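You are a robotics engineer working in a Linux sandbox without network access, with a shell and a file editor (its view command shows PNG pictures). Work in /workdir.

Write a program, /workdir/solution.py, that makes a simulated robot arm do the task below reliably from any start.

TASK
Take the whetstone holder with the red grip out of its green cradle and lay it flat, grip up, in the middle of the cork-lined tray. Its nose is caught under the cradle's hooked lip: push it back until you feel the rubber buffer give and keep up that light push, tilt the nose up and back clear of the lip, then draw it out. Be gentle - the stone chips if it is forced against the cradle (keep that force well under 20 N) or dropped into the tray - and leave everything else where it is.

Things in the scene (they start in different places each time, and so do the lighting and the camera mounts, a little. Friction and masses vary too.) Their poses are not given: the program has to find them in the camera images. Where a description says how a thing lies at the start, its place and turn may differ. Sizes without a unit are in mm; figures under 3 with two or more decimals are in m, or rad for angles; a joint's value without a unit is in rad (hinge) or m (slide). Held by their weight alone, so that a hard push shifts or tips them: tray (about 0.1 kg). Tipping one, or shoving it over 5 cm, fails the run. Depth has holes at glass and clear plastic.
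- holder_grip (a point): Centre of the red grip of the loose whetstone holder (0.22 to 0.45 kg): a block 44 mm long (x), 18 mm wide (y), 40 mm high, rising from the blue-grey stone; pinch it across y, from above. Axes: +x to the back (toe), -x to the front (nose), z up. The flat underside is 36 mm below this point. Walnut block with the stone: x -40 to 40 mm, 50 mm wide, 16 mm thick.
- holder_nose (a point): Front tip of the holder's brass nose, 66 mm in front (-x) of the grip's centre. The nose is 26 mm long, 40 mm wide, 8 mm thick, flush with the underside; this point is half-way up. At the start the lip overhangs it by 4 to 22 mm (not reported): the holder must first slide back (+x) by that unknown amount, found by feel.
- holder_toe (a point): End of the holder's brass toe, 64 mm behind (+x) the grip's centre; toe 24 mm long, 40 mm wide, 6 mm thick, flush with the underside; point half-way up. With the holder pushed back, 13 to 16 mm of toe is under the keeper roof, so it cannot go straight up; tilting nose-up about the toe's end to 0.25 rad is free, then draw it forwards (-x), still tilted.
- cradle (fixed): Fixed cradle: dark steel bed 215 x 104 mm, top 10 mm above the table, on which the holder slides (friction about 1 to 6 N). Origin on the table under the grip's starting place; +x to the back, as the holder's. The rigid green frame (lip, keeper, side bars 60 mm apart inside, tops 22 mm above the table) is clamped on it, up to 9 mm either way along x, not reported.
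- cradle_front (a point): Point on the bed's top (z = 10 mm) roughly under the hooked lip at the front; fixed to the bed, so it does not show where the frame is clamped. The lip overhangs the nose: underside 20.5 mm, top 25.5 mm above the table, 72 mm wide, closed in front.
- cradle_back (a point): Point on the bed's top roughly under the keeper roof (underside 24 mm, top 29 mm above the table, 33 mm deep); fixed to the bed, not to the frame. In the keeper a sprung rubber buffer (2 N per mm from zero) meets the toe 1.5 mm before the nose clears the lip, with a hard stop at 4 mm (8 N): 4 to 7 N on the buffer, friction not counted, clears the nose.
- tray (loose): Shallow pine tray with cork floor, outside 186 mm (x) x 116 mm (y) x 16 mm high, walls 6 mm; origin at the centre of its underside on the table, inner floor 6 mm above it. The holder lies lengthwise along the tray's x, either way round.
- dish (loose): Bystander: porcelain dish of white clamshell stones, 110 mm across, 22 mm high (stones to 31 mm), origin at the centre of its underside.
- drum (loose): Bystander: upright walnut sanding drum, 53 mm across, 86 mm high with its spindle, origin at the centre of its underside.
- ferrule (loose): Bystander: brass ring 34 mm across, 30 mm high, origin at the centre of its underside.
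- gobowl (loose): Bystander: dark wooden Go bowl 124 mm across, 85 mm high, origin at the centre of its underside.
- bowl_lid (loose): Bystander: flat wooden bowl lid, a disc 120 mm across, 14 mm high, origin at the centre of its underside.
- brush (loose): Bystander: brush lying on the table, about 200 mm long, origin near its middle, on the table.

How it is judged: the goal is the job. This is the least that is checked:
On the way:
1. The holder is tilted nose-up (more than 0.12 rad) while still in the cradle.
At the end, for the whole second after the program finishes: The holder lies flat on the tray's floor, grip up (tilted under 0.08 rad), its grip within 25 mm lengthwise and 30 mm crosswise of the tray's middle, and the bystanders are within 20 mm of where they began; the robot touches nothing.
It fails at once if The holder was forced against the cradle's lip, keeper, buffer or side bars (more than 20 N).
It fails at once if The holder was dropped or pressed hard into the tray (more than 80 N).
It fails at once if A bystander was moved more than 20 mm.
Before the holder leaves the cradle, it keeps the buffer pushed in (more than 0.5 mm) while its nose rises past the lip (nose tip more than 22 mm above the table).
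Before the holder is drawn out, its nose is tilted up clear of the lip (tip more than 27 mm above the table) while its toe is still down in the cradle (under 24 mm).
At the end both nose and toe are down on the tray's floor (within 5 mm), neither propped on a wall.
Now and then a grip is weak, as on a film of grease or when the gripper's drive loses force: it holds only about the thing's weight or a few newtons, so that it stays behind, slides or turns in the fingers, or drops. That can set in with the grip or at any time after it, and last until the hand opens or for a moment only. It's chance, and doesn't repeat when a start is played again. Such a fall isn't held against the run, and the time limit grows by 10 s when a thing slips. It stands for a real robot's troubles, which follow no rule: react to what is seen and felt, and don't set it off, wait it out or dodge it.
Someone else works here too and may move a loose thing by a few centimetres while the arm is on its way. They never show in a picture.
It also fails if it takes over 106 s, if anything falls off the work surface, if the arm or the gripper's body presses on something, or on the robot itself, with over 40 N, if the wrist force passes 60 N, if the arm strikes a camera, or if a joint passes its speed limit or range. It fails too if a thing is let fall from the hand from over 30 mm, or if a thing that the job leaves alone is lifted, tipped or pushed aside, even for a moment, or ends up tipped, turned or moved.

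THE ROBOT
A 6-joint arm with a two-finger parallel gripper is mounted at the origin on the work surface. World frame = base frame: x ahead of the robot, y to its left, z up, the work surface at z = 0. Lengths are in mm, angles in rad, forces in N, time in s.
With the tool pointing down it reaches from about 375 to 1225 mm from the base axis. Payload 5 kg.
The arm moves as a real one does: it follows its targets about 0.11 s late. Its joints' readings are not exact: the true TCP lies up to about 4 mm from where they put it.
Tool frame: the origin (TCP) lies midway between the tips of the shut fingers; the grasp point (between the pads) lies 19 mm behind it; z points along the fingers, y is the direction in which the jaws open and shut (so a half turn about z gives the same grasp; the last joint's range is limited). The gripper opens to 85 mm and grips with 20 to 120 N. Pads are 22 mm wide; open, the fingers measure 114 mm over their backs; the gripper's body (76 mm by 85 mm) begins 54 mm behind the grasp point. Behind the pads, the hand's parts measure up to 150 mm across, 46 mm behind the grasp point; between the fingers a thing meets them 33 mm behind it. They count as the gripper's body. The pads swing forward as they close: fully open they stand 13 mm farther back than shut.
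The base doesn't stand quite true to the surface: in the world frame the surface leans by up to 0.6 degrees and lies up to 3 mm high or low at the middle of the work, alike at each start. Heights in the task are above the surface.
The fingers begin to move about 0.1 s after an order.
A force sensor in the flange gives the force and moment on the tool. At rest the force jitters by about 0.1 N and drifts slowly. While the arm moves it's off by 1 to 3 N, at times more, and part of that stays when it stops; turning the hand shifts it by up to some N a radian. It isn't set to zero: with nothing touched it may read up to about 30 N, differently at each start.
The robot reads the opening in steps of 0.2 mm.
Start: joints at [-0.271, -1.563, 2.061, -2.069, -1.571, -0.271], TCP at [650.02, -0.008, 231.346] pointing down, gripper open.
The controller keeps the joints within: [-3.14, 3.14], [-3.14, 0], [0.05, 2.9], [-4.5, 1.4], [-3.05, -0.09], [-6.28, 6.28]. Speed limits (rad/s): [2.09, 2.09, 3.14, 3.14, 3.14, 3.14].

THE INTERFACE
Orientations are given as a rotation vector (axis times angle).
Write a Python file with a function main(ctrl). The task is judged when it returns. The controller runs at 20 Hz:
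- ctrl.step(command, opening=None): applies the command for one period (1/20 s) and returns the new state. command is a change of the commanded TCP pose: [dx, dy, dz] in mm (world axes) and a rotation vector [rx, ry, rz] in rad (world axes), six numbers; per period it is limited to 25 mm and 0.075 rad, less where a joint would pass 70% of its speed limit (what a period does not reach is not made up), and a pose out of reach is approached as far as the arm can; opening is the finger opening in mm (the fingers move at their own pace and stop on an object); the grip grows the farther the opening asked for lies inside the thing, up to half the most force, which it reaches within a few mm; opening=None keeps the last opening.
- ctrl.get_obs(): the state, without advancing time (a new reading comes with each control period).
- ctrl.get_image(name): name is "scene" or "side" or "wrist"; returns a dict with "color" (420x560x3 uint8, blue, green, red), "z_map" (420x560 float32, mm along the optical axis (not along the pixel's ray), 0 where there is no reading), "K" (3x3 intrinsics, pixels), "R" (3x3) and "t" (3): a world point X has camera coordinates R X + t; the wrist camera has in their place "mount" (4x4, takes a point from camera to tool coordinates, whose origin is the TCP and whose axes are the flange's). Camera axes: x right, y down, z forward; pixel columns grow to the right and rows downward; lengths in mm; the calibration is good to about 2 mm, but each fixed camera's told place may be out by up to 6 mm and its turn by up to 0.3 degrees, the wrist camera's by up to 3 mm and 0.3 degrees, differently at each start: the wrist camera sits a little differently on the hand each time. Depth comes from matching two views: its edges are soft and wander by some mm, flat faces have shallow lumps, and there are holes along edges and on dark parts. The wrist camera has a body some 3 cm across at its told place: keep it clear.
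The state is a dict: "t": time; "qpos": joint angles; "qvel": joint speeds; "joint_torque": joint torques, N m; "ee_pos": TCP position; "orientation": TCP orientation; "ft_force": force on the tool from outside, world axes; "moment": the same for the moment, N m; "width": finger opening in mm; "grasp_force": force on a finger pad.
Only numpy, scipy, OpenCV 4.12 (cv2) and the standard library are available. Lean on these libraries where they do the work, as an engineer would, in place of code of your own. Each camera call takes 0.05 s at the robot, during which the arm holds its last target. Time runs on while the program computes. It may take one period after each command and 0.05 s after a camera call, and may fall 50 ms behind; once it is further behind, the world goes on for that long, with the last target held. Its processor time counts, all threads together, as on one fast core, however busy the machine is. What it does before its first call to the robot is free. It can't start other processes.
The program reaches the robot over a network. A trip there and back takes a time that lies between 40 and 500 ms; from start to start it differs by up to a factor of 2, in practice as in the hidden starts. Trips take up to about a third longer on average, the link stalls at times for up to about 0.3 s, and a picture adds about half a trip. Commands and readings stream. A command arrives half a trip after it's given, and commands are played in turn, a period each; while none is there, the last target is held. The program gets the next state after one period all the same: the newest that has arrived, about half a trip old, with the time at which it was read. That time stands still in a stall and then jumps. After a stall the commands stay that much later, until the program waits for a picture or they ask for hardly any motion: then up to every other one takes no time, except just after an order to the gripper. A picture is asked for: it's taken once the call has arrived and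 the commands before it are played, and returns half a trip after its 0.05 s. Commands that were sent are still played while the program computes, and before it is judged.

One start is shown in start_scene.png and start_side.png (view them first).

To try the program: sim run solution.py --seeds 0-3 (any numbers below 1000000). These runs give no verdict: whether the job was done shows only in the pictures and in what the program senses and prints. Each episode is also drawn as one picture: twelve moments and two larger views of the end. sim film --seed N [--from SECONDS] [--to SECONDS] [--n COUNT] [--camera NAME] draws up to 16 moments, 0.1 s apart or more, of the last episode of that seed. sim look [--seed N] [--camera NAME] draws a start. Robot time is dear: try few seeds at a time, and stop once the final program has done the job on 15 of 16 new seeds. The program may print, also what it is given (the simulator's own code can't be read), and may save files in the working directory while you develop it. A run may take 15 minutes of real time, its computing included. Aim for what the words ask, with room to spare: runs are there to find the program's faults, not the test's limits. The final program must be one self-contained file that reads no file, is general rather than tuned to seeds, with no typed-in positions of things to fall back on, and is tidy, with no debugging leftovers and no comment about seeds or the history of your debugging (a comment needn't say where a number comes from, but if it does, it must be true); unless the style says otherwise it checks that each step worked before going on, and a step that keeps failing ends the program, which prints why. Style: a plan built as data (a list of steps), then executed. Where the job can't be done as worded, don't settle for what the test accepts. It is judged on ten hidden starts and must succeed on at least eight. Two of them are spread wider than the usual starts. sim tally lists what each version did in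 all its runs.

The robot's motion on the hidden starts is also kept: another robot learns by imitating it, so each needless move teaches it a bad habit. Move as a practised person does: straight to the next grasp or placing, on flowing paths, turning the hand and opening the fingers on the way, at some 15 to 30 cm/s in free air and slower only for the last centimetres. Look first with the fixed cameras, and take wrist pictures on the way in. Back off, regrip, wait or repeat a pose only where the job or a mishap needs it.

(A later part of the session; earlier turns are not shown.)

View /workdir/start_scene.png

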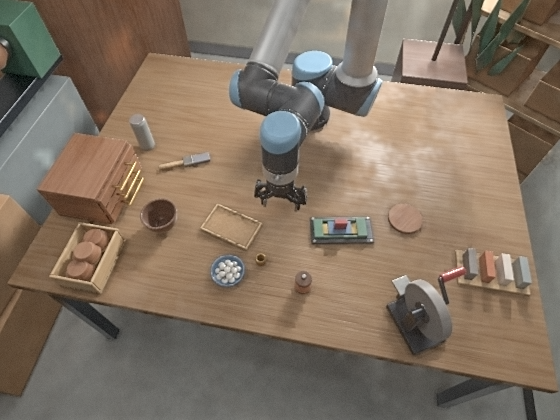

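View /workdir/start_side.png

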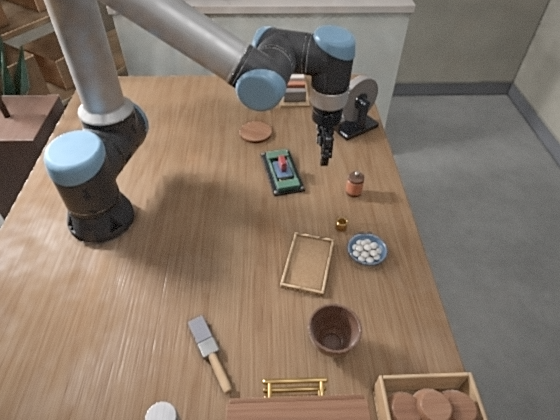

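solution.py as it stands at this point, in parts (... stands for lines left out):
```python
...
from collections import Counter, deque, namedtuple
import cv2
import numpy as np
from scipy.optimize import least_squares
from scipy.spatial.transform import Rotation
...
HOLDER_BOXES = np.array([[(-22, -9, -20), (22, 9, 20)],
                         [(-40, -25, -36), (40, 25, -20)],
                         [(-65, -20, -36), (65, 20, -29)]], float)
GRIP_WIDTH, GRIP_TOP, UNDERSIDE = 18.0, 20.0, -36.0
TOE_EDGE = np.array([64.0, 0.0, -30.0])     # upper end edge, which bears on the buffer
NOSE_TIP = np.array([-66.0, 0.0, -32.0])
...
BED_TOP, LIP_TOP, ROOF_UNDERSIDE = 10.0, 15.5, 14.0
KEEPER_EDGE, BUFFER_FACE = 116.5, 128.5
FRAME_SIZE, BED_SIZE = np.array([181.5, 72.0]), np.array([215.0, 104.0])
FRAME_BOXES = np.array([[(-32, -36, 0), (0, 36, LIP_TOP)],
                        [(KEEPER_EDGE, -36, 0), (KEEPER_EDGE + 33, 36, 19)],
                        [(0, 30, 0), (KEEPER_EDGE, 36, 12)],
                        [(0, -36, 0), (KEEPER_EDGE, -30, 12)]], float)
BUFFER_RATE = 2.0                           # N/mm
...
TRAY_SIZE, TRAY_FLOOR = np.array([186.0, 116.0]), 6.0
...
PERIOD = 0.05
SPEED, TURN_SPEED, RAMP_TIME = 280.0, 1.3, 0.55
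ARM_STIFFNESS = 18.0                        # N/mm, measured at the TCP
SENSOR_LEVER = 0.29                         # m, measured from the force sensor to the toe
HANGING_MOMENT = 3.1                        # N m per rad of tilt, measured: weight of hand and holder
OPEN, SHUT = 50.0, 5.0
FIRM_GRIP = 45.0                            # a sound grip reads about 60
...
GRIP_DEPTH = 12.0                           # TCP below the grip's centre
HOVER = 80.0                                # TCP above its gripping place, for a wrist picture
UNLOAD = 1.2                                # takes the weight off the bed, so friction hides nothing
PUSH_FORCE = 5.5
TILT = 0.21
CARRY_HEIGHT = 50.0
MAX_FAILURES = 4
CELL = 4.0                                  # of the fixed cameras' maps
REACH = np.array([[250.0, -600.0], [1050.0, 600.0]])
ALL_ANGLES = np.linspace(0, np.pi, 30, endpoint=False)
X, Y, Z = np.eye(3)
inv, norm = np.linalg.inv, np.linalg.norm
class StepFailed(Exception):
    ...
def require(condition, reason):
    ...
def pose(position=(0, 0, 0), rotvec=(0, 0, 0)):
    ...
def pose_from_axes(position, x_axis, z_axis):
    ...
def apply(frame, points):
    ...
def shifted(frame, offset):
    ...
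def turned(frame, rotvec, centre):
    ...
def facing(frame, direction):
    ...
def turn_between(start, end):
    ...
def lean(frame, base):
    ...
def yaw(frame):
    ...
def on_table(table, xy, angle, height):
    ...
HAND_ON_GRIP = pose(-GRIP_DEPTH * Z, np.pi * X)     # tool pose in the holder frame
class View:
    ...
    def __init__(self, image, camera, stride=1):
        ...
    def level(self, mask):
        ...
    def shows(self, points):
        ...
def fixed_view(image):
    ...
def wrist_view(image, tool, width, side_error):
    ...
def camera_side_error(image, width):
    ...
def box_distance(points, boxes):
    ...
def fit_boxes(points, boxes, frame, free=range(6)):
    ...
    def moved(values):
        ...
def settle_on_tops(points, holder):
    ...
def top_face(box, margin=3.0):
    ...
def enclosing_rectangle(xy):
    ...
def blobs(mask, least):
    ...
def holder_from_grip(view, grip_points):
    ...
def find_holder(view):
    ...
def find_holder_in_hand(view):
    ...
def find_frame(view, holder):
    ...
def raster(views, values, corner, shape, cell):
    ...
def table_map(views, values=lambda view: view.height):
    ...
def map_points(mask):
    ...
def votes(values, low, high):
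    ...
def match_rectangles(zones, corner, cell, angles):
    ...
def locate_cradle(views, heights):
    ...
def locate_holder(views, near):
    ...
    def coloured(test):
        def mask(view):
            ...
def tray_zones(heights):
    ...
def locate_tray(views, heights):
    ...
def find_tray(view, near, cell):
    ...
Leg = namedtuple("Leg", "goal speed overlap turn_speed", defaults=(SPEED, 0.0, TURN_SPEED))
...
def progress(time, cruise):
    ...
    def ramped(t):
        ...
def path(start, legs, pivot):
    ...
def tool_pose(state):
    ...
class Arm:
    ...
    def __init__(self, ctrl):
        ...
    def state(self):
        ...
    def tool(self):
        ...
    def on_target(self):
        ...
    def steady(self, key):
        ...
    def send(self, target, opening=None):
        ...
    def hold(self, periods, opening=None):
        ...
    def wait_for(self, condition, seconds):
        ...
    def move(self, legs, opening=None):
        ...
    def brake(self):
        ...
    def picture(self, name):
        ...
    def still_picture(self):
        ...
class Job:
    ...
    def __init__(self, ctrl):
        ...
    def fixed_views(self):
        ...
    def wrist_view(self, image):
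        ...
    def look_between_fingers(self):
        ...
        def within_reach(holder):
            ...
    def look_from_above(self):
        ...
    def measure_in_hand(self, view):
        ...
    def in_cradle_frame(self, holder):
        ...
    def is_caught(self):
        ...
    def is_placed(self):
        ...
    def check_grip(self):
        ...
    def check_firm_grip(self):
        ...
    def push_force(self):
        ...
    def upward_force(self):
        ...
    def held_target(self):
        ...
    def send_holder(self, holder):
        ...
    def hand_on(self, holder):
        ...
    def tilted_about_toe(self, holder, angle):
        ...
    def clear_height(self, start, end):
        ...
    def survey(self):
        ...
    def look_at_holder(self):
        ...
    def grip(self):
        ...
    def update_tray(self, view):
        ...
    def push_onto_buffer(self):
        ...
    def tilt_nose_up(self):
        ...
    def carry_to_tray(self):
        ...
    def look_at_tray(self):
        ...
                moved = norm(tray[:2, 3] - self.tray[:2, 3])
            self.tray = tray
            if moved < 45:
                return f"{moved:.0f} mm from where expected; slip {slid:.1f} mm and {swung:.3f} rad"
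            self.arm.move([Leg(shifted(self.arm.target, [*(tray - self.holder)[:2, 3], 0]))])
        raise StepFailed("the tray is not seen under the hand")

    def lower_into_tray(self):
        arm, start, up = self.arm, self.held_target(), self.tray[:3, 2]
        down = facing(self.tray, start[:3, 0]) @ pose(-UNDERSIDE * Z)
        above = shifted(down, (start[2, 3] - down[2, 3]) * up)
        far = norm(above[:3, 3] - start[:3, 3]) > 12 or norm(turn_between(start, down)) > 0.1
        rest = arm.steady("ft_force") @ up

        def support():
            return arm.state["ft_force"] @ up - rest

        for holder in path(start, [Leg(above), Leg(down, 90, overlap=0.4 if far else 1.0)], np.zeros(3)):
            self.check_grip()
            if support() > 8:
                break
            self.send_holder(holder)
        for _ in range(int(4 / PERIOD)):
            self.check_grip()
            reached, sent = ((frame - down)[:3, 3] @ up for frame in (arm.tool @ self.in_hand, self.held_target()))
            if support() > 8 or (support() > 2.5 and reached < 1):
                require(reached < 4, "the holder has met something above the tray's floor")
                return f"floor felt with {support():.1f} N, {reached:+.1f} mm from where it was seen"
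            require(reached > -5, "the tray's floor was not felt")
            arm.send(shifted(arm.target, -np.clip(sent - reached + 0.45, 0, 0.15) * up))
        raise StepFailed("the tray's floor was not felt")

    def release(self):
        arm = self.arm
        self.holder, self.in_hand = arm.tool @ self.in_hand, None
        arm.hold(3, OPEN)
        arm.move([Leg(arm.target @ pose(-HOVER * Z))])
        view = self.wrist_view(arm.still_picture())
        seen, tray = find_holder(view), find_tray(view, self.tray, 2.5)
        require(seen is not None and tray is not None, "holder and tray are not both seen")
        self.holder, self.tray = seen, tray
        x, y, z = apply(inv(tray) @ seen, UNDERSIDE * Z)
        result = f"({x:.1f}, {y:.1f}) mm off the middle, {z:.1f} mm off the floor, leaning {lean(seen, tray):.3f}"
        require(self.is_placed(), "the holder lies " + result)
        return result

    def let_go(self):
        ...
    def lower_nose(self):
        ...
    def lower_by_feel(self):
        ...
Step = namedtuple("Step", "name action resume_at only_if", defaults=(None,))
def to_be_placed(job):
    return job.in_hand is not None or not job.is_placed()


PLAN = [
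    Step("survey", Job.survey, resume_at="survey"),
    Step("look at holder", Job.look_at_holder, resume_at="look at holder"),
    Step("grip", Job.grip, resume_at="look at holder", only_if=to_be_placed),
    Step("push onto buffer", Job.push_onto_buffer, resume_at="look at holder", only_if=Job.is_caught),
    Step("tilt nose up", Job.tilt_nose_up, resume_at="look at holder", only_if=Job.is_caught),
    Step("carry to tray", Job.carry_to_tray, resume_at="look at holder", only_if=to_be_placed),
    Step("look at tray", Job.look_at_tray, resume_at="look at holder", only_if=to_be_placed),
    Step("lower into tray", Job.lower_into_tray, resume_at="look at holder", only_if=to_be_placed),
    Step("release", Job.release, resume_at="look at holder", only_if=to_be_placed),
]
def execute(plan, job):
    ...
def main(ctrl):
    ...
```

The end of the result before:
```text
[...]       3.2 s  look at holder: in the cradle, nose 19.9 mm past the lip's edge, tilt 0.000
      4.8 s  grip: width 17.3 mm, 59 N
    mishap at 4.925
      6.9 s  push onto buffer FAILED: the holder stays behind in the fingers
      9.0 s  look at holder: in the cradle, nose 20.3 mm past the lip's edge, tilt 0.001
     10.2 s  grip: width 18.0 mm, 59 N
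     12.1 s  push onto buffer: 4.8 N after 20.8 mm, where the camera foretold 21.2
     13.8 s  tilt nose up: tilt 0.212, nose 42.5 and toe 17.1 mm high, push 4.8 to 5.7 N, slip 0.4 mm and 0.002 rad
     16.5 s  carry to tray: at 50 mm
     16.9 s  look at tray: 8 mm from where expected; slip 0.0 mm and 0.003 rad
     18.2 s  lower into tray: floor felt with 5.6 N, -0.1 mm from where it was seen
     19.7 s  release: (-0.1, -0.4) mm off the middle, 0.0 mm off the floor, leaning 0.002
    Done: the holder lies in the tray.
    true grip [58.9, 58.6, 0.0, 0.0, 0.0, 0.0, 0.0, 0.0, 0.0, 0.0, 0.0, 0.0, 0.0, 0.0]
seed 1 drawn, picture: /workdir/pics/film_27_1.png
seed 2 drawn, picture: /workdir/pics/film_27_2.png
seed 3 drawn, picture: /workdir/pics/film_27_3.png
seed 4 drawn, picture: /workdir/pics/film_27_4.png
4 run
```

```bash
cd /workdir; python3 - <<'E'
import pickle,glob,numpy as np
np.set_printoptions(precision=1,suppress=True,linewidth=220)
for f in sorted(glob.glob('data/r_*.pkl')):
    log,ims=pickle.load(open(f,'rb'));w=[k for n,k,i in ims if n=='wrist' and i['obs']['width']<19];k=w[-1]
    r=np.median([l[2]['ft_force'][2] for l in log[k-4:k]]+[[i for n,j,i in ims if j==k][0]['obs']['ft_force'][2]])
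    print(f,np.array([l[2]['ft_force'][2]-r for l in log[k:k+30]]))
E
```

```text
data/r_147857.pkl [ 0.   0.1  0.1 -0.1  0.   0.1  0.6  0.4  1.   0.3  0.4  1.1  0.7  0.6  0.8  0.3  0.6  0.8  0.4 -0.6 -0.2  0.3  0.1  0.3  0.2  5.6  2.8  2.8  2.8  2.7]
data/r_17627.pkl [-0.4 -0.3 -0.3 -0.2 -0.4 -0.4 -0.4 -0.2  0.2  1.1  1.1  1.   0.7  0.4  2.2  3.5  7.1  3.1]
data/r_27110.pkl [-0.3 -0.3 -0.2 -0.2 -0.  -0.5 -0.  -0.1 -0.2 -0.2 -0.1  0.4  0.1  0.2  0.7  0.8  0.4  0.4  1.1  0.7  0.3  1.   0.  -0.1 -0.5 -0.3 -0.6 -0.5 -0.2  5.5]
data/r_3175.pkl [ 0.2  0.2  0.1  0.3  0.5  0.6  0.8  0.9  0.3  0.7  0.3  0.8  0.9  0.6  0.9  0.6  0.6  0.6 -0.6 -1.1  1.2  1.   0.1  0.3 -0.2  0.2  0.6  0.3 -0.  -0.2]
data/r_34833.pkl [ 0.1  0.2  0.1  0.1 -0.1 -0.5  0.1 -0.2 -0.1  0.7  0.5  0.3  0.4  1.6  1.5  0.8  0.8  1.   0.7 -0.5 -0.7 -0.1  0.3 -0.5 -0.2 -0.4  4.9  6.9  7.   7. ]
data/r_4924.pkl [-0.1 -0.  -0.  -0.1  0.3  0.2 -0.1  0.4  0.2 -0.3  0.1 -0.2  0.6  0.8  0.8  1.2  0.3  0.5  0.7  0.7  0.9  0.6  0.8 -0.3  0.1  0.2 -0.1  0.2  3.2  3.2]
data/r_58784.pkl [ 0.3  0.3  0.4  0.1  0.2  0.1  0.6  0.9  1.5  0.6  1.   1.  -0.1  0.3  0.7 -0.3 -0.8 -0.5  0.   0.4  5.5 14.2 13.8 13.7 13.5  6.8  4.7  4.4  4.4  4.3]
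data/r_63271.pkl [-0.2 -0.1 -0.  -0.2 -0.2 -0.4  0.3  0.9 -0.   0.4  0.2  0.3  0.5  0.9  1.1  0.9  0.6  1.1  0.9  1.3  0.9 -0.1  0.5  0.5 -0.1  0.   0.1  0.3  0.4  1.3]
```

```bash
cd /workdir; python3 - <<'E'
s=open('solution.py').read()
a=s.index("    def lower_into_tray(");b=s.index("    def release(")
s=s[:a]+'''    def descend(self, down, support):
        """Lower the holder to a pose. Stops and returns False at a sign that it is slipping."""
        arm, start = self.arm, self.held_target()
        above = shifted(down, (start[2, 3] - down[2, 3]) * down[:3, 2])
        far = norm((above - start)[:3, 3]) > 12 or norm(turn_between(start, down)) > 0.1
        pinch = arm.state["grasp_force"]
        for holder in path(start, [Leg(above), Leg(down, 90, overlap=0.4 if far else 1.0)], np.zeros(3)):
            self.check_grip()
            if abs(support()) > 2.4 or abs(arm.state["grasp_force"] - pinch) > 10:
                return False
            self.send_holder(holder)
        return True

    def lower_into_tray(self):
        arm, up = self.arm, self.tray[:3, 2]
        down = facing(self.tray, self.holder[:3, 0]) @ pose(-UNDERSIDE * Z)
        rest = arm.steady("ft_force") @ up

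        def support():
            return arm.state["ft_force"] @ up - rest

        def height(holder):
            return (holder - down)[:3, 3] @ up

        for _ in range(3):
            if self.descend(down, support):
                break
            image = arm.still_picture()
            self.check_grip()
            self.measure_in_hand(self.wrist_view(image))
            if height(self.holder) < 2 or support() > 6:
                break
            rest += support()
        for _ in range(int(4 / PERIOD)):
            self.check_grip()
            reached = height(arm.tool @ self.in_hand)
            if support() > 6 or (support() > 2.5 and reached < 1):
                require(reached < 4, "the holder has met something above the tray's floor")
                return f"floor felt with {support():.1f} N, {reached:+.1f} mm from where it was seen"
            require(reached > -5, "the tray's floor was not felt")
            arm.send(shifted(arm.target, -np.clip(height(self.held_target()) - reached + 0.45, 0, 0.15) * up))
        raise StepFailed("the tray's floor was not felt")

'''+s[b:]
open('solution.py','w').write(s)
E
cat > cases.json <<'E'
{"17627":["lower into tray",8,19.5,10],"27110":["lower into tray",12,19.5,9999]}
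E
cat solution.py rec.py mis.py > dev.py; sim run dev.py --seeds 1; sim run dev.py --seeds 5; cat solution.py
```

```text
seed 1: ran (15.6 s, 0.23 s of it while the program computed)
  peaks (forces smoothed over 0.04 s; joint_speed as a share of its limit): {'wrist_N': 6.89, 'joint_speed': 0.48}
  printed:
    rec 17627
      0.5 s  survey: cradle near [470. 279.], tray near [ 451. -156.]
    CASE ['lower into tray', 8, 19.5, 10]
      3.0 s  look at holder: in the cradle, nose 14.5 mm past the lip's edge, tilt 0.000
      4.4 s  grip: width 17.1 mm, 59 N
      6.2 s  push onto buffer: 4.9 N after 15.2 mm, where the camera foretold 15.4
      8.0 s  tilt nose up: tilt 0.213, nose 42.8 and toe 17.3 mm high, push 4.6 to 5.4 N, slip 0.4 mm and 0.003 rad
     11.0 s  carry to tray: at 50 mm
     11.4 s  look at tray: 5 mm from where expected; slip 0.0 mm and 0.004 rad
    mishap at 11.8083
     12.7 s  lower into tray: floor felt with 8.9 N, -0.2 mm from where it was seen
     14.2 s  release: (-3.6, -0.1) mm off the middle, 0.1 mm off the floor, leaning 0.003
    Done: the holder lies in the tray.
    true grip [59.1, 59.1, 0.0, 0.0]
seed 1 drawn, picture: /workdir/pics/film_28_1.png
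1 run
seed 5: ran (13.88 s, 0.2 s of it while the program computed)
  peaks (forces smoothed over 0.04 s; joint_speed as a share of its limit): {'wrist_N': 7.41, 'joint_speed': 0.48}
  printed:
    rec 27110
      0.5 s  survey: cradle near [660. 152.], tray near [542. -87.]
    CASE ['lower into tray', 12, 19.5, 9999]
      2.7 s  look at holder: in the cradle, nose 5.7 mm past the lip's edge, tilt -0.000
      4.1 s  grip: width 17.3 mm, 60 N
      5.4 s  push onto buffer: 4.7 N after 6.0 mm, where the camera foretold 6.5
      7.1 s  tilt nose up: tilt 0.207, nose 42.6 and toe 17.8 mm high, push 4.7 to 5.5 N, slip 0.2 mm and 0.003 rad
      9.4 s  carry to tray: at 53 mm
      9.8 s  look at tray: 13 mm from where expected; slip 0.0 mm and 0.001 rad
    mishap at 10.3917
     11.1 s  lower into tray: floor felt with 3.6 N, -0.4 mm from where it was seen
     12.5 s  release: (-2.6, 0.9) mm off the middle, 0.1 mm off the floor, leaning 0.005
    Done: the holder lies in the tray.
    true grip [58.8, 58.8, 0.0, 0.0]
seed 5 drawn, picture: /workdir/pics/film_29_5.png
1 run
"""Take the whetstone holder out of its cradle and lay it in the middle of the tray.

The job is the list of steps PLAN at the end of this file. Each step checks its own result;
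after a failed one the holder is let go, found again and gripped afresh.
Lengths are in mm, angles in rad, forces in N. Poses are 4x4 matrices.
"""
from collections import Counter, deque, namedtuple

import cv2
import numpy as np
from scipy.optimize import least_squares
from scipy.spatial.transform import Rotation

cv2.setNumThreads(1)

# Holder frame: origin at the grip's centre, +x to the toe. Boxes are (low, high) corners.
# Nose and toe are modelled alike; the cradle tells which is which.
HOLDER_BOXES = np.array([[(-22, -9, -20), (22, 9, 20)],
                         [(-40, -25, -36), (40, 25, -20)],
                         [(-65, -20, -36), (65, 20, -29)]], float)
GRIP_WIDTH, GRIP_TOP, UNDERSIDE = 18.0, 20.0, -36.0
TOE_EDGE = np.array([64.0, 0.0, -30.0])     # upper end edge, which bears on the buffer
NOSE_TIP = np.array([-66.0, 0.0, -32.0])

# Cradle frame: origin on the bed under the lip's edge, +x to the keeper.
BED_TOP, LIP_TOP, ROOF_UNDERSIDE = 10.0, 15.5, 14.0
KEEPER_EDGE, BUFFER_FACE = 116.5, 128.5
FRAME_SIZE, BED_SIZE = np.array([181.5, 72.0]), np.array([215.0, 104.0])
FRAME_BOXES = np.array([[(-32, -36, 0), (0, 36, LIP_TOP)],
                        [(KEEPER_EDGE, -36, 0), (KEEPER_EDGE + 33, 36, 19)],
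                        [(0, 30, 0), (KEEPER_EDGE, 36, 12)],
                        [(0, -36, 0), (KEEPER_EDGE, -30, 12)]], float)
BUFFER_RATE = 2.0                           # N/mm

# Tray frame: origin in the middle of its floor, x lengthwise.
TRAY_SIZE, TRAY_FLOOR = np.array([186.0, 116.0]), 6.0

# The robot.
PERIOD = 0.05
SPEED, TURN_SPEED, RAMP_TIME = 280.0, 1.3, 0.55
ARM_STIFFNESS = 18.0                        # N/mm, measured at the TCP
SENSOR_LEVER = 0.29                         # m, measured from the force sensor to the toe
HANGING_MOMENT = 3.1                        # N m per rad of tilt, measured: weight of hand and holder
OPEN, SHUT = 50.0, 5.0
FIRM_GRIP = 45.0                            # a sound grip reads about 60

# The way the job is done.
GRIP_DEPTH = 12.0                           # TCP below the grip's centre
HOVER = 80.0                                # TCP above its gripping place, for a wrist picture
UNLOAD = 1.2                                # takes the weight off the bed, so friction hides nothing
PUSH_FORCE = 5.5
TILT = 0.21
CARRY_HEIGHT = 50.0
MAX_FAILURES = 4

CELL = 4.0                                  # of the fixed cameras' maps
REACH = np.array([[250.0, -600.0], [1050.0, 600.0]])
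ALL_ANGLES = np.linspace(0, np.pi, 30, endpoint=False)
X, Y, Z = np.eye(3)
inv, norm = np.linalg.inv, np.linalg.norm


class StepFailed(Exception):
    """A step did not bring about what it should."""


def require(condition, reason):
    if not condition:
        raise StepFailed(reason)


# ---------------------------------------------------------------- poses

def pose(position=(0, 0, 0), rotvec=(0, 0, 0)):
    result = np.eye(4)
    result[:3, :3] = Rotation.from_rotvec(rotvec).as_matrix()
    result[:3, 3] = position
    return result


def pose_from_axes(position, x_axis, z_axis):
    z_axis = z_axis / np.linalg.norm(z_axis)
    y_axis = np.cross(z_axis, x_axis)
    y_axis /= np.linalg.norm(y_axis)
    result = pose(position)
    result[:3, :3] = np.column_stack([np.cross(y_axis, z_axis), y_axis, z_axis])
    return result


def apply(frame, points):
    return points @ frame[:3, :3].T + frame[:3, 3]


def shifted(frame, offset):
    return pose(offset) @ frame


def turned(frame, rotvec, centre):
    return pose(centre, rotvec) @ pose(-centre) @ frame


def facing(frame, direction):
    """The frame or its half turn about z, whichever has x along the direction."""
    return frame if frame[:3, 0] @ direction >= 0 else frame @ pose(rotvec=np.pi * Z)


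def turn_between(start, end):
    return Rotation.from_matrix(end[:3, :3] @ start[:3, :3].T).as_rotvec()


def lean(frame, base):
    return np.arccos(np.clip(frame[:3, 2] @ base[:3, 2], -1, 1))


def yaw(frame):
    return np.arctan2(frame[1, 0], frame[0, 0])


def on_table(table, xy, angle, height):
    """The level pose at a height above the table."""
    up = table[:3, 2]
    ground = table[2, 3] - np.dot(up[:2], xy) / up[2]
    return pose_from_axes([*xy, ground + height], (np.cos(angle), np.sin(angle), 0), up)


HAND_ON_GRIP = pose(-GRIP_DEPTH * Z, np.pi * X)     # tool pose in the holder frame


# ---------------------------------------------------------------- perception

class View:
    """One picture as a cloud of world points; `usable` marks those with a depth."""

    def __init__(self, image, camera, stride=1):
        self.depth, self.K, self.camera = image["z_map"], image["K"], camera
        depth = self.depth[::stride, ::stride]
        rows, cols = np.indices(depth.shape, np.float32) * stride
        rays = np.dstack([cols, rows, np.ones_like(depth)]) * depth[..., None]
        to_world = camera.copy()
        to_world[:3, :3] = camera[:3, :3] @ inv(self.K)
        self.points = cv2.transform(rays, to_world[:3])
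        self.colour = image["color"][::stride, ::stride]
        self.usable = depth > 0

    def level(self, mask):
        """Find the table among the masked points, and each point's height above it."""
        points = self.points[mask & self.usable & (abs(self.points[..., 2]) < 20)]
        require(len(points) > 500, "the table is not in view")
        points = points[::len(points) // 3000 + 1]
        terms = np.c_[points[:, :2], np.ones(len(points))]
        plane = np.array([0, 0, np.percentile(points[:, 2], 35)])
        for band in (6, 4, 3, 3):
            near = abs(points[:, 2] - terms @ plane) < band
            plane = np.linalg.lstsq(terms[near], points[near, 2], rcond=None)[0]
        self.table = pose_from_axes(plane[2] * Z, X, np.array([-plane[0], -plane[1], 1]))
        self.height = cv2.transform(self.points, inv(self.table)[2:3]).reshape(self.usable.shape)

    def shows(self, points):
        """Shares of the points that the picture confirms, and that it sees straight through."""
        local = apply(inv(self.camera), points)
        cols, rows = np.rint((local @ self.K.T)[:, :2] / local[:, 2:]).astype(int).T
        inside = (cols >= 0) & (cols < self.depth.shape[1]) & (rows >= 0) & (rows < self.depth.shape[0])
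        beyond = self.depth[rows[inside], cols[inside]] - local[inside, 2]
        return np.sum(abs(beyond) < 2.5) / len(points), np.sum(beyond > 2.5) / len(points)


def fixed_view(image):
    to_camera = pose(image["t"])
    to_camera[:3, :3] = image["R"]
    view = View(image, inv(to_camera))
    view.usable &= cv2.inRange(view.points, (*REACH[0], -30), (*REACH[1], 150)) > 0
    view.level(view.usable)
    return view


def wrist_view(image, tool, width, side_error):
    """A wrist picture, with the hand's own points left out."""
    view = View(image, tool @ pose(-side_error * Y) @ image["mount"], stride=2)
    view.tool, view.in_tool = tool, cv2.transform(view.points, inv(tool)[:3])
    x, y, z = np.moveaxis(view.in_tool, 2, 0)
    fingers = (abs(y) > width / 2 - 1.5) & (abs(y) < 85) & (abs(x) < 28) & (z < 4)
    view.usable &= ~fingers & ~((z < -48) & (abs(x) < 50))
    view.level(view.usable)
    return view


def camera_side_error(image, width):
    """How far the told mount is out along tool y: the open pads must appear symmetric."""
    view = View(image, image["mount"])
    x, y, z = view.points[view.usable].T
    y = y[(abs(x) < 10) & (z > -42) & (z < -18)]
    pads = [y[abs(y - side * width / 2) < 5] for side in (-1, 1)]
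    return np.mean([np.median(pad) for pad in pads]) if min(map(len, pads)) > 30 else 0.0


def box_distance(points, boxes):
    """Signed distance of each point from a union of boxes."""
    gaps = abs(points[:, None] - boxes.mean(axis=1)) - (boxes[:, 1] - boxes[:, 0]) / 2
    return (norm(np.maximum(gaps, 0), axis=2) + np.minimum(gaps.max(axis=2), 0)).min(axis=1)


def fit_boxes(points, boxes, frame, free=range(6)):
    """Refine the pose of a body of boxes on the points near it, in the free pose components."""
    def moved(values):
        change = np.zeros(6)
        change[list(free)] = values
        return pose(change[:3], change[3:] / 50)

    low, high = boxes[:, 0].min(axis=0) - 10, boxes[:, 1].max(axis=0) + 10
    local = apply(inv(frame), points)
    points = points[np.all((local > low) & (local < high), axis=1)]
    for band in (5.0, 2.0):
        local = apply(inv(frame), points)
        local = local[abs(box_distance(local, boxes)) < band]
        if len(local) < 50:
            break
        local = local[::len(local) // 1200 + 1]
        fit = least_squares(lambda v: box_distance(apply(inv(moved(v)), local), boxes),
                            np.zeros(len(free)), loss="soft_l1", f_scale=0.5, ftol=1e-3, max_nfev=10)
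        frame = frame @ moved(fit.x)
    return frame


def settle_on_tops(points, holder):
    """Refit the holder's height and lean on its flat tops alone, away from the soft edges."""
    x, y, z = apply(inv(holder), points).T
    on_grip = (abs(x) < 17) & (abs(y) < 6)
    on_stone = (abs(x) < 36) & (abs(y) < 21) & ((abs(x) > 27) | (abs(y) > 14))
    error = z - np.where(on_grip, GRIP_TOP, -GRIP_TOP)
    flat = (on_grip | on_stone) & (abs(error) < 1.8)
    rise, along, across = np.linalg.lstsq(np.c_[np.ones(len(x)), x, y][flat], error[flat], rcond=None)[0]
    return holder @ pose(rise * Z, (across, -along, 0))


def top_face(box, margin=3.0):
    """A grid of points on a box's top."""
    xs, ys = np.meshgrid(*(np.linspace(box[0, i] + margin, box[1, i] - margin, 9) for i in (0, 1)))
    return np.c_[xs.ravel(), ys.ravel(), np.full(xs.size, box[1, 2])]


def enclosing_rectangle(xy):
    """Centre, length, width and direction of the least rectangle round the points."""
    centre, sides, degrees = cv2.minAreaRect(np.float32(xy))
    return np.array(centre), max(sides), min(sides), np.radians(degrees + 90 * (sides[1] > sides[0]))


def blobs(mask, least):
    """The mask's connected parts of some size, largest first."""
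    count, labels, stats, _ = cv2.connectedComponentsWithStats(np.uint8(mask))
    areas = stats[:, cv2.CC_STAT_AREA]
    return [labels == i for i in sorted(range(1, count), key=lambda i: -areas[i]) if areas[i] >= least]


def holder_from_grip(view, grip_points):
    """The holder's pose if these points are its grip, else None."""
    a, b, c = grip_points[np.random.default_rng(0).integers(len(grip_points), size=(3, 150))]
    normals = np.cross(b - a, c - a)
    normals /= norm(normals, axis=1, keepdims=True) + 1e-9
    on_plane = abs(grip_points @ normals.T - np.sum(a * normals, axis=1)) < 1.2
    top = grip_points[on_plane[:, np.argmax(on_plane.sum(axis=0) * (abs(normals[:, 2]) > 0.7))]]
    if len(top) < 30:
        return None
    normal = np.linalg.svd(top - top.mean(axis=0), full_matrices=False)[2][2]
    plane = pose_from_axes(top.mean(axis=0), X, normal * np.sign(normal[2]))
    centre, length, width, angle = enclosing_rectangle(apply(inv(plane), top)[:, :2])
    if not (25 < length < 55 and width < 27):
        return None
    points = view.points[view.usable]
    holder = fit_boxes(points, HOLDER_BOXES, plane @ pose([*centre, -GRIP_TOP], angle * Z))
    holder = settle_on_tops(points, holder)
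    grip, stone = (view.shows(apply(holder, top_face(box))) for box in HOLDER_BOXES[:2])
    return holder if grip[0] > 0.5 and stone[0] > 0.12 and max(grip[1], stone[1]) < 0.15 else None


def find_holder(view):
    """The holder standing anywhere in a wrist view, or None."""
    for blob in blobs(view.usable & (view.height > 44), 40):
        holder = holder_from_grip(view, view.points[blob])
        if holder is not None:
            return holder
    return None


def find_holder_in_hand(view):
    """The gripped holder's pose in the tool frame, or None. The pads leave it only their plane."""
    x, y, z = np.moveaxis(view.in_tool, 2, 0)
    between = view.points[view.usable & (abs(y) < GRIP_WIDTH / 2) & (abs(x) < 48) & (z < 0)]
    holder = holder_from_grip(view, between) if len(between) > 40 else None
    if holder is None:
        return None
    _, _, up, centre = (inv(view.tool) @ holder)[:3].T * (1, 0, 1)
    return pose_from_axes(centre, X, up)


def find_frame(view, holder):
    """The cradle's pose from a wrist view of the holder lying in it, or None."""
    points = view.points[view.usable & (view.height > 20.5) & (view.height < 33)]
    points = points[box_distance(apply(inv(holder), points), HOLDER_BOXES) > 2.5]
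    found = []
    for turn in (0, np.pi):
        bed = on_table(view.table, holder[:2, 3], yaw(holder) + turn, BED_TOP)
        x, y, _ = apply(inv(bed), points).T
        lip = x[(abs(y) < 20) & (x < -42) & (x > -95)]
< truncated lines 342-680 >
...tever stands between two poses."""
        tall = cv2.medianBlur(np.nan_to_num(self.heights), 3)
        standing = tall > CARRY_HEIGHT - 20
        places, tops = map_points(standing), tall[standing]
        local = apply(inv(self.cradle), np.c_[places, tops])
        others = (abs(local[:, 0] - KEEPER_EDGE / 2) > BED_SIZE[0] / 2) | (abs(local[:, 1]) > BED_SIZE[1] / 2)
        way = end[:2, 3] - start[:2, 3]
        along = np.clip((places - start[:2, 3]) @ way / max(way @ way, 1), 0, 1)
        near = norm(places - start[:2, 3] - along[:, None] * way, axis=1) < 85
        return max(CARRY_HEIGHT, tops[near & others].max(initial=0) + 20)

    # -- the steps

    def survey(self):
        views = self.fixed_views()
        self.heights = table_map(views)
        self.table = views[0].table
        self.tray = locate_tray(views, self.heights)
        self.holder = locate_cradle(views, self.heights) @ pose(-UNDERSIDE * Z)
        self.holder = facing(self.holder, self.tray[:3, 3] - self.holder[:3, 3])
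        return f"cradle near {np.round(self.holder[:2, 3])}, tray near {np.round(self.tray[:2, 3])}"

    def look_at_holder(self):
        view = self.look_between_fingers() or self.look_from_above()
        seen = self.holder
        if self.cradle is None:
            self.cradle = find_frame(view, seen)
            require(self.cradle is not None, "the cradle's lip and keeper are not seen")
        else:
            tray = find_tray(view, self.tray, 2.5)
            self.tray = self.tray if tray is None else tray
        nose, _, tilt = self.in_cradle_frame(seen)
        if self.is_caught():
            return f"in the cradle, nose {-nose[0]:.1f} mm past the lip's edge, tilt {tilt:.3f}"
        return f"free at {np.round(seen[:3, 3])}, leaning {lean(seen, self.table):.3f}"

    def grip(self):
        arm, hand = self.arm, self.hand_on(self.holder)
        require(lean(self.holder, self.table) < 0.7, "the holder lies too steeply to be gripped")
        above = shifted(hand, (arm.target[2, 3] - hand[2, 3]) * self.holder[:3, 2])
        far = norm(above[:3, 3] - arm.target[:3, 3]) > 14 or norm(turn_between(arm.target, hand)) > 0.15
        arm.move([Leg(above), Leg(hand, overlap=0.4 if far else 1.0)])
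        self.free_force, self.free_moment = arm.steady("ft_force"), arm.steady("moment")
        self.free_axis = np.median([tool_pose(state)[:3, 2] for state in arm.recent], axis=0)
        arm.hold(1, SHUT)
        self.update_tray(fixed_view(arm.picture("side")))       # while the fingers close
        firm = arm.wait_for(lambda: arm.state["grasp_force"] > FIRM_GRIP, 0.8)
        require(abs(arm.state["width"] - GRIP_WIDTH) < 3, "the fingers did not close on the grip")
        require(firm, "the grip is weak")
        self.holder = facing(self.holder, self.cradle[:3, 0])
        self.in_hand = inv(hand) @ self.holder
        return f"width {arm.state['width']:.1f} mm, {arm.state['grasp_force']:.0f} N"

    def update_tray(self, view):
        """Take in what has been moved since the survey."""
        view.usable &= norm(view.points[..., :2] - self.arm.target[:2, 3], axis=2) > 110
        heights = table_map([view])
        self.heights = np.where(np.isnan(heights), self.heights, heights)
        tray = find_tray(view, self.tray, CELL)
        self.tray = self.tray if tray is None else tray

    def push_onto_buffer(self):
        """Slide back just off the bed, briskly as far as the way was seen free, then by feel."""
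        arm, (back, left, up) = self.arm, self.cradle[:3, :3].T
        local = inv(self.cradle) @ self.held_target()
        square = turned(self.held_target(), -yaw(local) * up, self.holder[:3, 3])
        square = shifted(square, UNLOAD * up - local[1, 3] * left)
        for holder in path(self.held_target(), [Leg(square, 20, turn_speed=0.3)], np.zeros(3)):
            self.send_holder(holder)
        gap = BUFFER_FACE - self.in_cradle_frame(square)[1][0]
        expected = gap + PUSH_FORCE / BUFFER_RATE
        sent = speed = peak = 0.0
        dragging = 0
        for _ in range(int(7 / PERIOD)):
            self.check_firm_grip()
            force = self.push_force()
            travel = (arm.tool @ self.in_hand - square)[:3, 3] @ back
            peak = max(peak, force)
            dragging = dragging + 1 if force > 2 and travel < gap - 2 else 0
            require(dragging < 6, "the holder drags before it reaches the buffer")
            require(force > peak - 2 and travel < expected + 2.5, "the holder stays behind in the fingers")
            if force > PUSH_FORCE - 0.8:
                require(travel > expected - 1.8, "the holder is stopped short of the buffer")
                return f"{force:.1f} N after {travel:.1f} mm, where the camera foretold {gap + force / BUFFER_RATE:.1f}"
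            # However late the reading is, this goal is never past the wanted squeeze.
            goal = travel + (PUSH_FORCE - force) / BUFFER_RATE + PUSH_FORCE / ARM_STIFFNESS
            goal = max(goal, gap + 1.5) if force < 3 else goal
            speed = min(speed + 8, 35, 7 * (goal - sent)) if goal > sent else 0.0
            sent += speed * PERIOD
            self.send_holder(shifted(square, sent * back))
        raise StepFailed("the buffer was not felt")

    def tilt_nose_up(self):
        """Turn about the toe's end while keeping up the push, and see that the nose is clear."""
        start = self.held_target()
        goal = self.tilted_about_toe(start, TILT - self.in_cradle_frame(start)[2])
        goal = shifted(goal, 0.5 * self.cradle[:3, 2])
        trim, forces = 0.0, []
        for holder in path(start, [Leg(goal, turn_speed=0.25)], TOE_EDGE):
            self.check_firm_grip()
            forces.append(self.push_force())
            below_lip = self.in_cradle_frame(self.arm.tool @ self.in_hand)[0][2] < LIP_TOP - 4
            require(forces[-1] > (3.2 if below_lip else 2.0), "the push on the buffer was lost")
            require(forces[-1] < 9.5, "the holder jams in the cradle")
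            trim = np.clip(trim + 1.2 * PERIOD * (PUSH_FORCE - forces[-1]) / BUFFER_RATE, -1, 1)
            self.send_holder(shifted(holder, trim * self.cradle[:3, 0]))
        slid, swung = self.measure_in_hand(self.wrist_view(self.arm.picture("wrist")))
        require(slid < 3 and swung < 0.05, f"the holder has slipped by {slid:.1f} mm and {swung:.2f} rad")
        nose, toe, tilt = self.in_cradle_frame(self.held_target())
        require(nose[2] > LIP_TOP + 10 and toe[2] < ROOF_UNDERSIDE - 3, "the nose is not clear of the lip")
        return (f"tilt {tilt:.3f}, nose {nose[2] + BED_TOP:.1f} and toe {toe[2] + BED_TOP:.1f} mm high, push "
                f"{min(forces):.1f} to {max(forces):.1f} N, slip {slid:.1f} mm and {swung:.3f} rad")

    def carry_to_tray(self):
        """Draw the toe out from under the keeper, lift and level off over the tray, in one sweep."""
        start = free = self.held_target()
        legs = []
        if self.is_caught():
            back, _, up = self.cradle[:3, :3].T
            draw = self.in_cradle_frame(start)[1][0] - (KEEPER_EDGE - 14)
            free = shifted(start, draw * (0.16 * up - back))
            legs.append(Leg(free, 90))
        height = self.clear_height(start, self.tray)
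        ends = apply(inv(self.table) @ free, np.array([(-66, 0, UNDERSIDE), (66, 0, UNDERSIDE)]))
        legs.append(Leg(shifted(free, max(height - ends[:, 2].min(), 0) * Z), 180, overlap=0.3))
        over = facing(self.tray, start[:3, 0]) @ pose((height - TRAY_FLOOR - UNDERSIDE) * Z)
        legs.append(Leg(over, overlap=0.45 if height < CARRY_HEIGHT + 15 else 0.25))
        rest = self.arm.steady("ft_force")
        for holder in path(start, legs, TOE_EDGE):
            self.send_holder(holder)
            if self.arm.state["width"] < GRIP_WIDTH - 4:
                self.arm.brake()
            self.check_grip()
            require(norm(self.arm.state["ft_force"] - rest) < 16, "the holder has struck something")
        return f"at {height:.0f} mm"

    def look_at_tray(self):
        for _ in range(3):
            image = self.arm.still_picture()
            self.check_grip()
            view = self.wrist_view(image)
            slid, swung = self.measure_in_hand(view)
            view.usable &= view.height < 30
            tray = find_tray(view, self.tray, 2.5)
            if tray is None:
                views = self.fixed_views()
                tray = locate_tray(views, table_map(views))
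                moved = np.inf
            else:
                moved = norm(tray[:2, 3] - self.tray[:2, 3])
            self.tray = tray
            if moved < 45:
                return f"{moved:.0f} mm from where expected; slip {slid:.1f} mm and {swung:.3f} rad"
            self.arm.move([Leg(shifted(self.arm.target, [*(tray - self.holder)[:2, 3], 0]))])
        raise StepFailed("the tray is not seen under the hand")

    def descend(self, down, support):
        """Lower the holder to a pose. Stops and returns False at a sign that it is slipping."""
        arm, start = self.arm, self.held_target()
        above = shifted(down, (start[2, 3] - down[2, 3]) * down[:3, 2])
        far = norm((above - start)[:3, 3]) > 12 or norm(turn_between(start, down)) > 0.1
        pinch = arm.state["grasp_force"]
        for holder in path(start, [Leg(above), Leg(down, 90, overlap=0.4 if far else 1.0)], np.zeros(3)):
            self.check_grip()
            if abs(support()) > 2.4 or abs(arm.state["grasp_force"] - pinch) > 10:
                return False
            self.send_holder(holder)
        return True

    def lower_into_tray(self):
        arm, up = self.arm, self.tray[:3, 2]
        down = facing(self.tray, self.holder[:3, 0]) @ pose(-UNDERSIDE * Z)
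        rest = arm.steady("ft_force") @ up

        def support():
            return arm.state["ft_force"] @ up - rest

        def height(holder):
            return (holder - down)[:3, 3] @ up

        for _ in range(3):
            if self.descend(down, support):
                break
            image = arm.still_picture()
            self.check_grip()
            self.measure_in_hand(self.wrist_view(image))
            if height(self.holder) < 2 or support() > 6:
                break
            rest += support()
        for _ in range(int(4 / PERIOD)):
            self.check_grip()
            reached = height(arm.tool @ self.in_hand)
            if support() > 6 or (support() > 2.5 and reached < 1):
                require(reached < 4, "the holder has met something above the tray's floor")
                return f"floor felt with {support():.1f} N, {reached:+.1f} mm from where it was seen"
            require(reached > -5, "the tray's floor was not felt")
            arm.send(shifted(arm.target, -np.clip(height(self.held_target()) - reached + 0.45, 0, 0.15) * up))
        raise StepFailed("the tray's floor was not felt")

    def release(self):
        arm = self.arm
        self.holder, self.in_hand = arm.tool @ self.in_hand, None
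        arm.hold(3, OPEN)
        arm.move([Leg(arm.target @ pose(-HOVER * Z))])
        view = self.wrist_view(arm.still_picture())
        seen, tray = find_holder(view), find_tray(view, self.tray, 2.5)
        require(seen is not None and tray is not None, "holder and tray are not both seen")
        self.holder, self.tray = seen, tray
        x, y, z = apply(inv(tray) @ seen, UNDERSIDE * Z)
        result = f"({x:.1f}, {y:.1f}) mm off the middle, {z:.1f} mm off the floor, leaning {lean(seen, tray):.3f}"
        require(self.is_placed(), "the holder lies " + result)
        return result

    def let_go(self):
        """After a failed step: set the holder down if it is still held, and open the hand."""
        if self.in_hand is not None:
            self.holder = self.held_target()
            try:
                self.measure_in_hand(self.wrist_view(self.arm.still_picture()))
            except StepFailed as reason:
                print(f"setting down by feel alone: {reason}")
            if self.is_caught():
                self.lower_nose()
            else:
                self.lower_by_feel()
            self.in_hand = None
        if self.arm.state["width"] < OPEN - 5:
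            self.arm.hold(5, OPEN)

    def lower_nose(self):
        """Bring a raised nose down to just above the lip."""
        _, toe, tilt = self.in_cradle_frame(self.holder)
        excess = tilt - LIP_TOP / toe[0] - 0.02
        if excess > 0:
            start = self.held_target()
            for holder in path(start, [Leg(self.tilted_about_toe(start, -excess), turn_speed=0.25)], TOE_EDGE):
                self.send_holder(holder)

    def lower_by_feel(self):
        arm = self.arm
        for _ in range(int(20 / PERIOD)):
            height = apply(inv(self.table) @ arm.tool @ self.in_hand, UNDERSIDE * Z)[2]
            if height < 0 or self.upward_force() > 3 or arm.state["width"] < GRIP_WIDTH - 4:
                break
            arm.send(shifted(arm.target, -np.clip((arm.target - arm.tool)[2, 3] + 1.5, 0, 0.3) * Z))


# ---------------------------------------------------------------- the plan

Step = namedtuple("Step", "name action resume_at only_if", defaults=(None,))


def to_be_placed(job):
    return job.in_hand is not None or not job.is_placed()


PLAN = [
    Step("survey", Job.survey, resume_at="survey"),
    Step("look at holder", Job.look_at_holder, resume_at="look at holder"),
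    Step("grip", Job.grip, resume_at="look at holder", only_if=to_be_placed),
    Step("push onto buffer", Job.push_onto_buffer, resume_at="look at holder", only_if=Job.is_caught),
    Step("tilt nose up", Job.tilt_nose_up, resume_at="look at holder", only_if=Job.is_caught),
    Step("carry to tray", Job.carry_to_tray, resume_at="look at holder", only_if=to_be_placed),
    Step("look at tray", Job.look_at_tray, resume_at="look at holder", only_if=to_be_placed),
    Step("lower into tray", Job.lower_into_tray, resume_at="look at holder", only_if=to_be_placed),
    Step("release", Job.release, resume_at="look at holder", only_if=to_be_placed),
]


def execute(plan, job):
    names = [step.name for step in plan]
    failures = Counter()
    index = 0
    while index < len(plan):
        step = plan[index]
        index += 1
        if step.only_if and not step.only_if(job):
            continue
        try:
            result = step.action(job)
            print(f"{job.arm.state['t']:5.1f} s  {step.name}: {result}")
        except StepFailed as reason:
            print(f"{job.arm.state['t']:5.1f} s  {step.name} FAILED: {reason}")
            failures[step.name] += 1
            job.let_go()
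            if failures[step.name] >= MAX_FAILURES:
                print(f"Giving up: '{step.name}' failed {MAX_FAILURES} times; last because {reason}.")
                return
            index = names.index(step.resume_at)
    print("Done: the holder lies in the tray.")


def main(ctrl):
    execute(PLAN, Job(ctrl))
```

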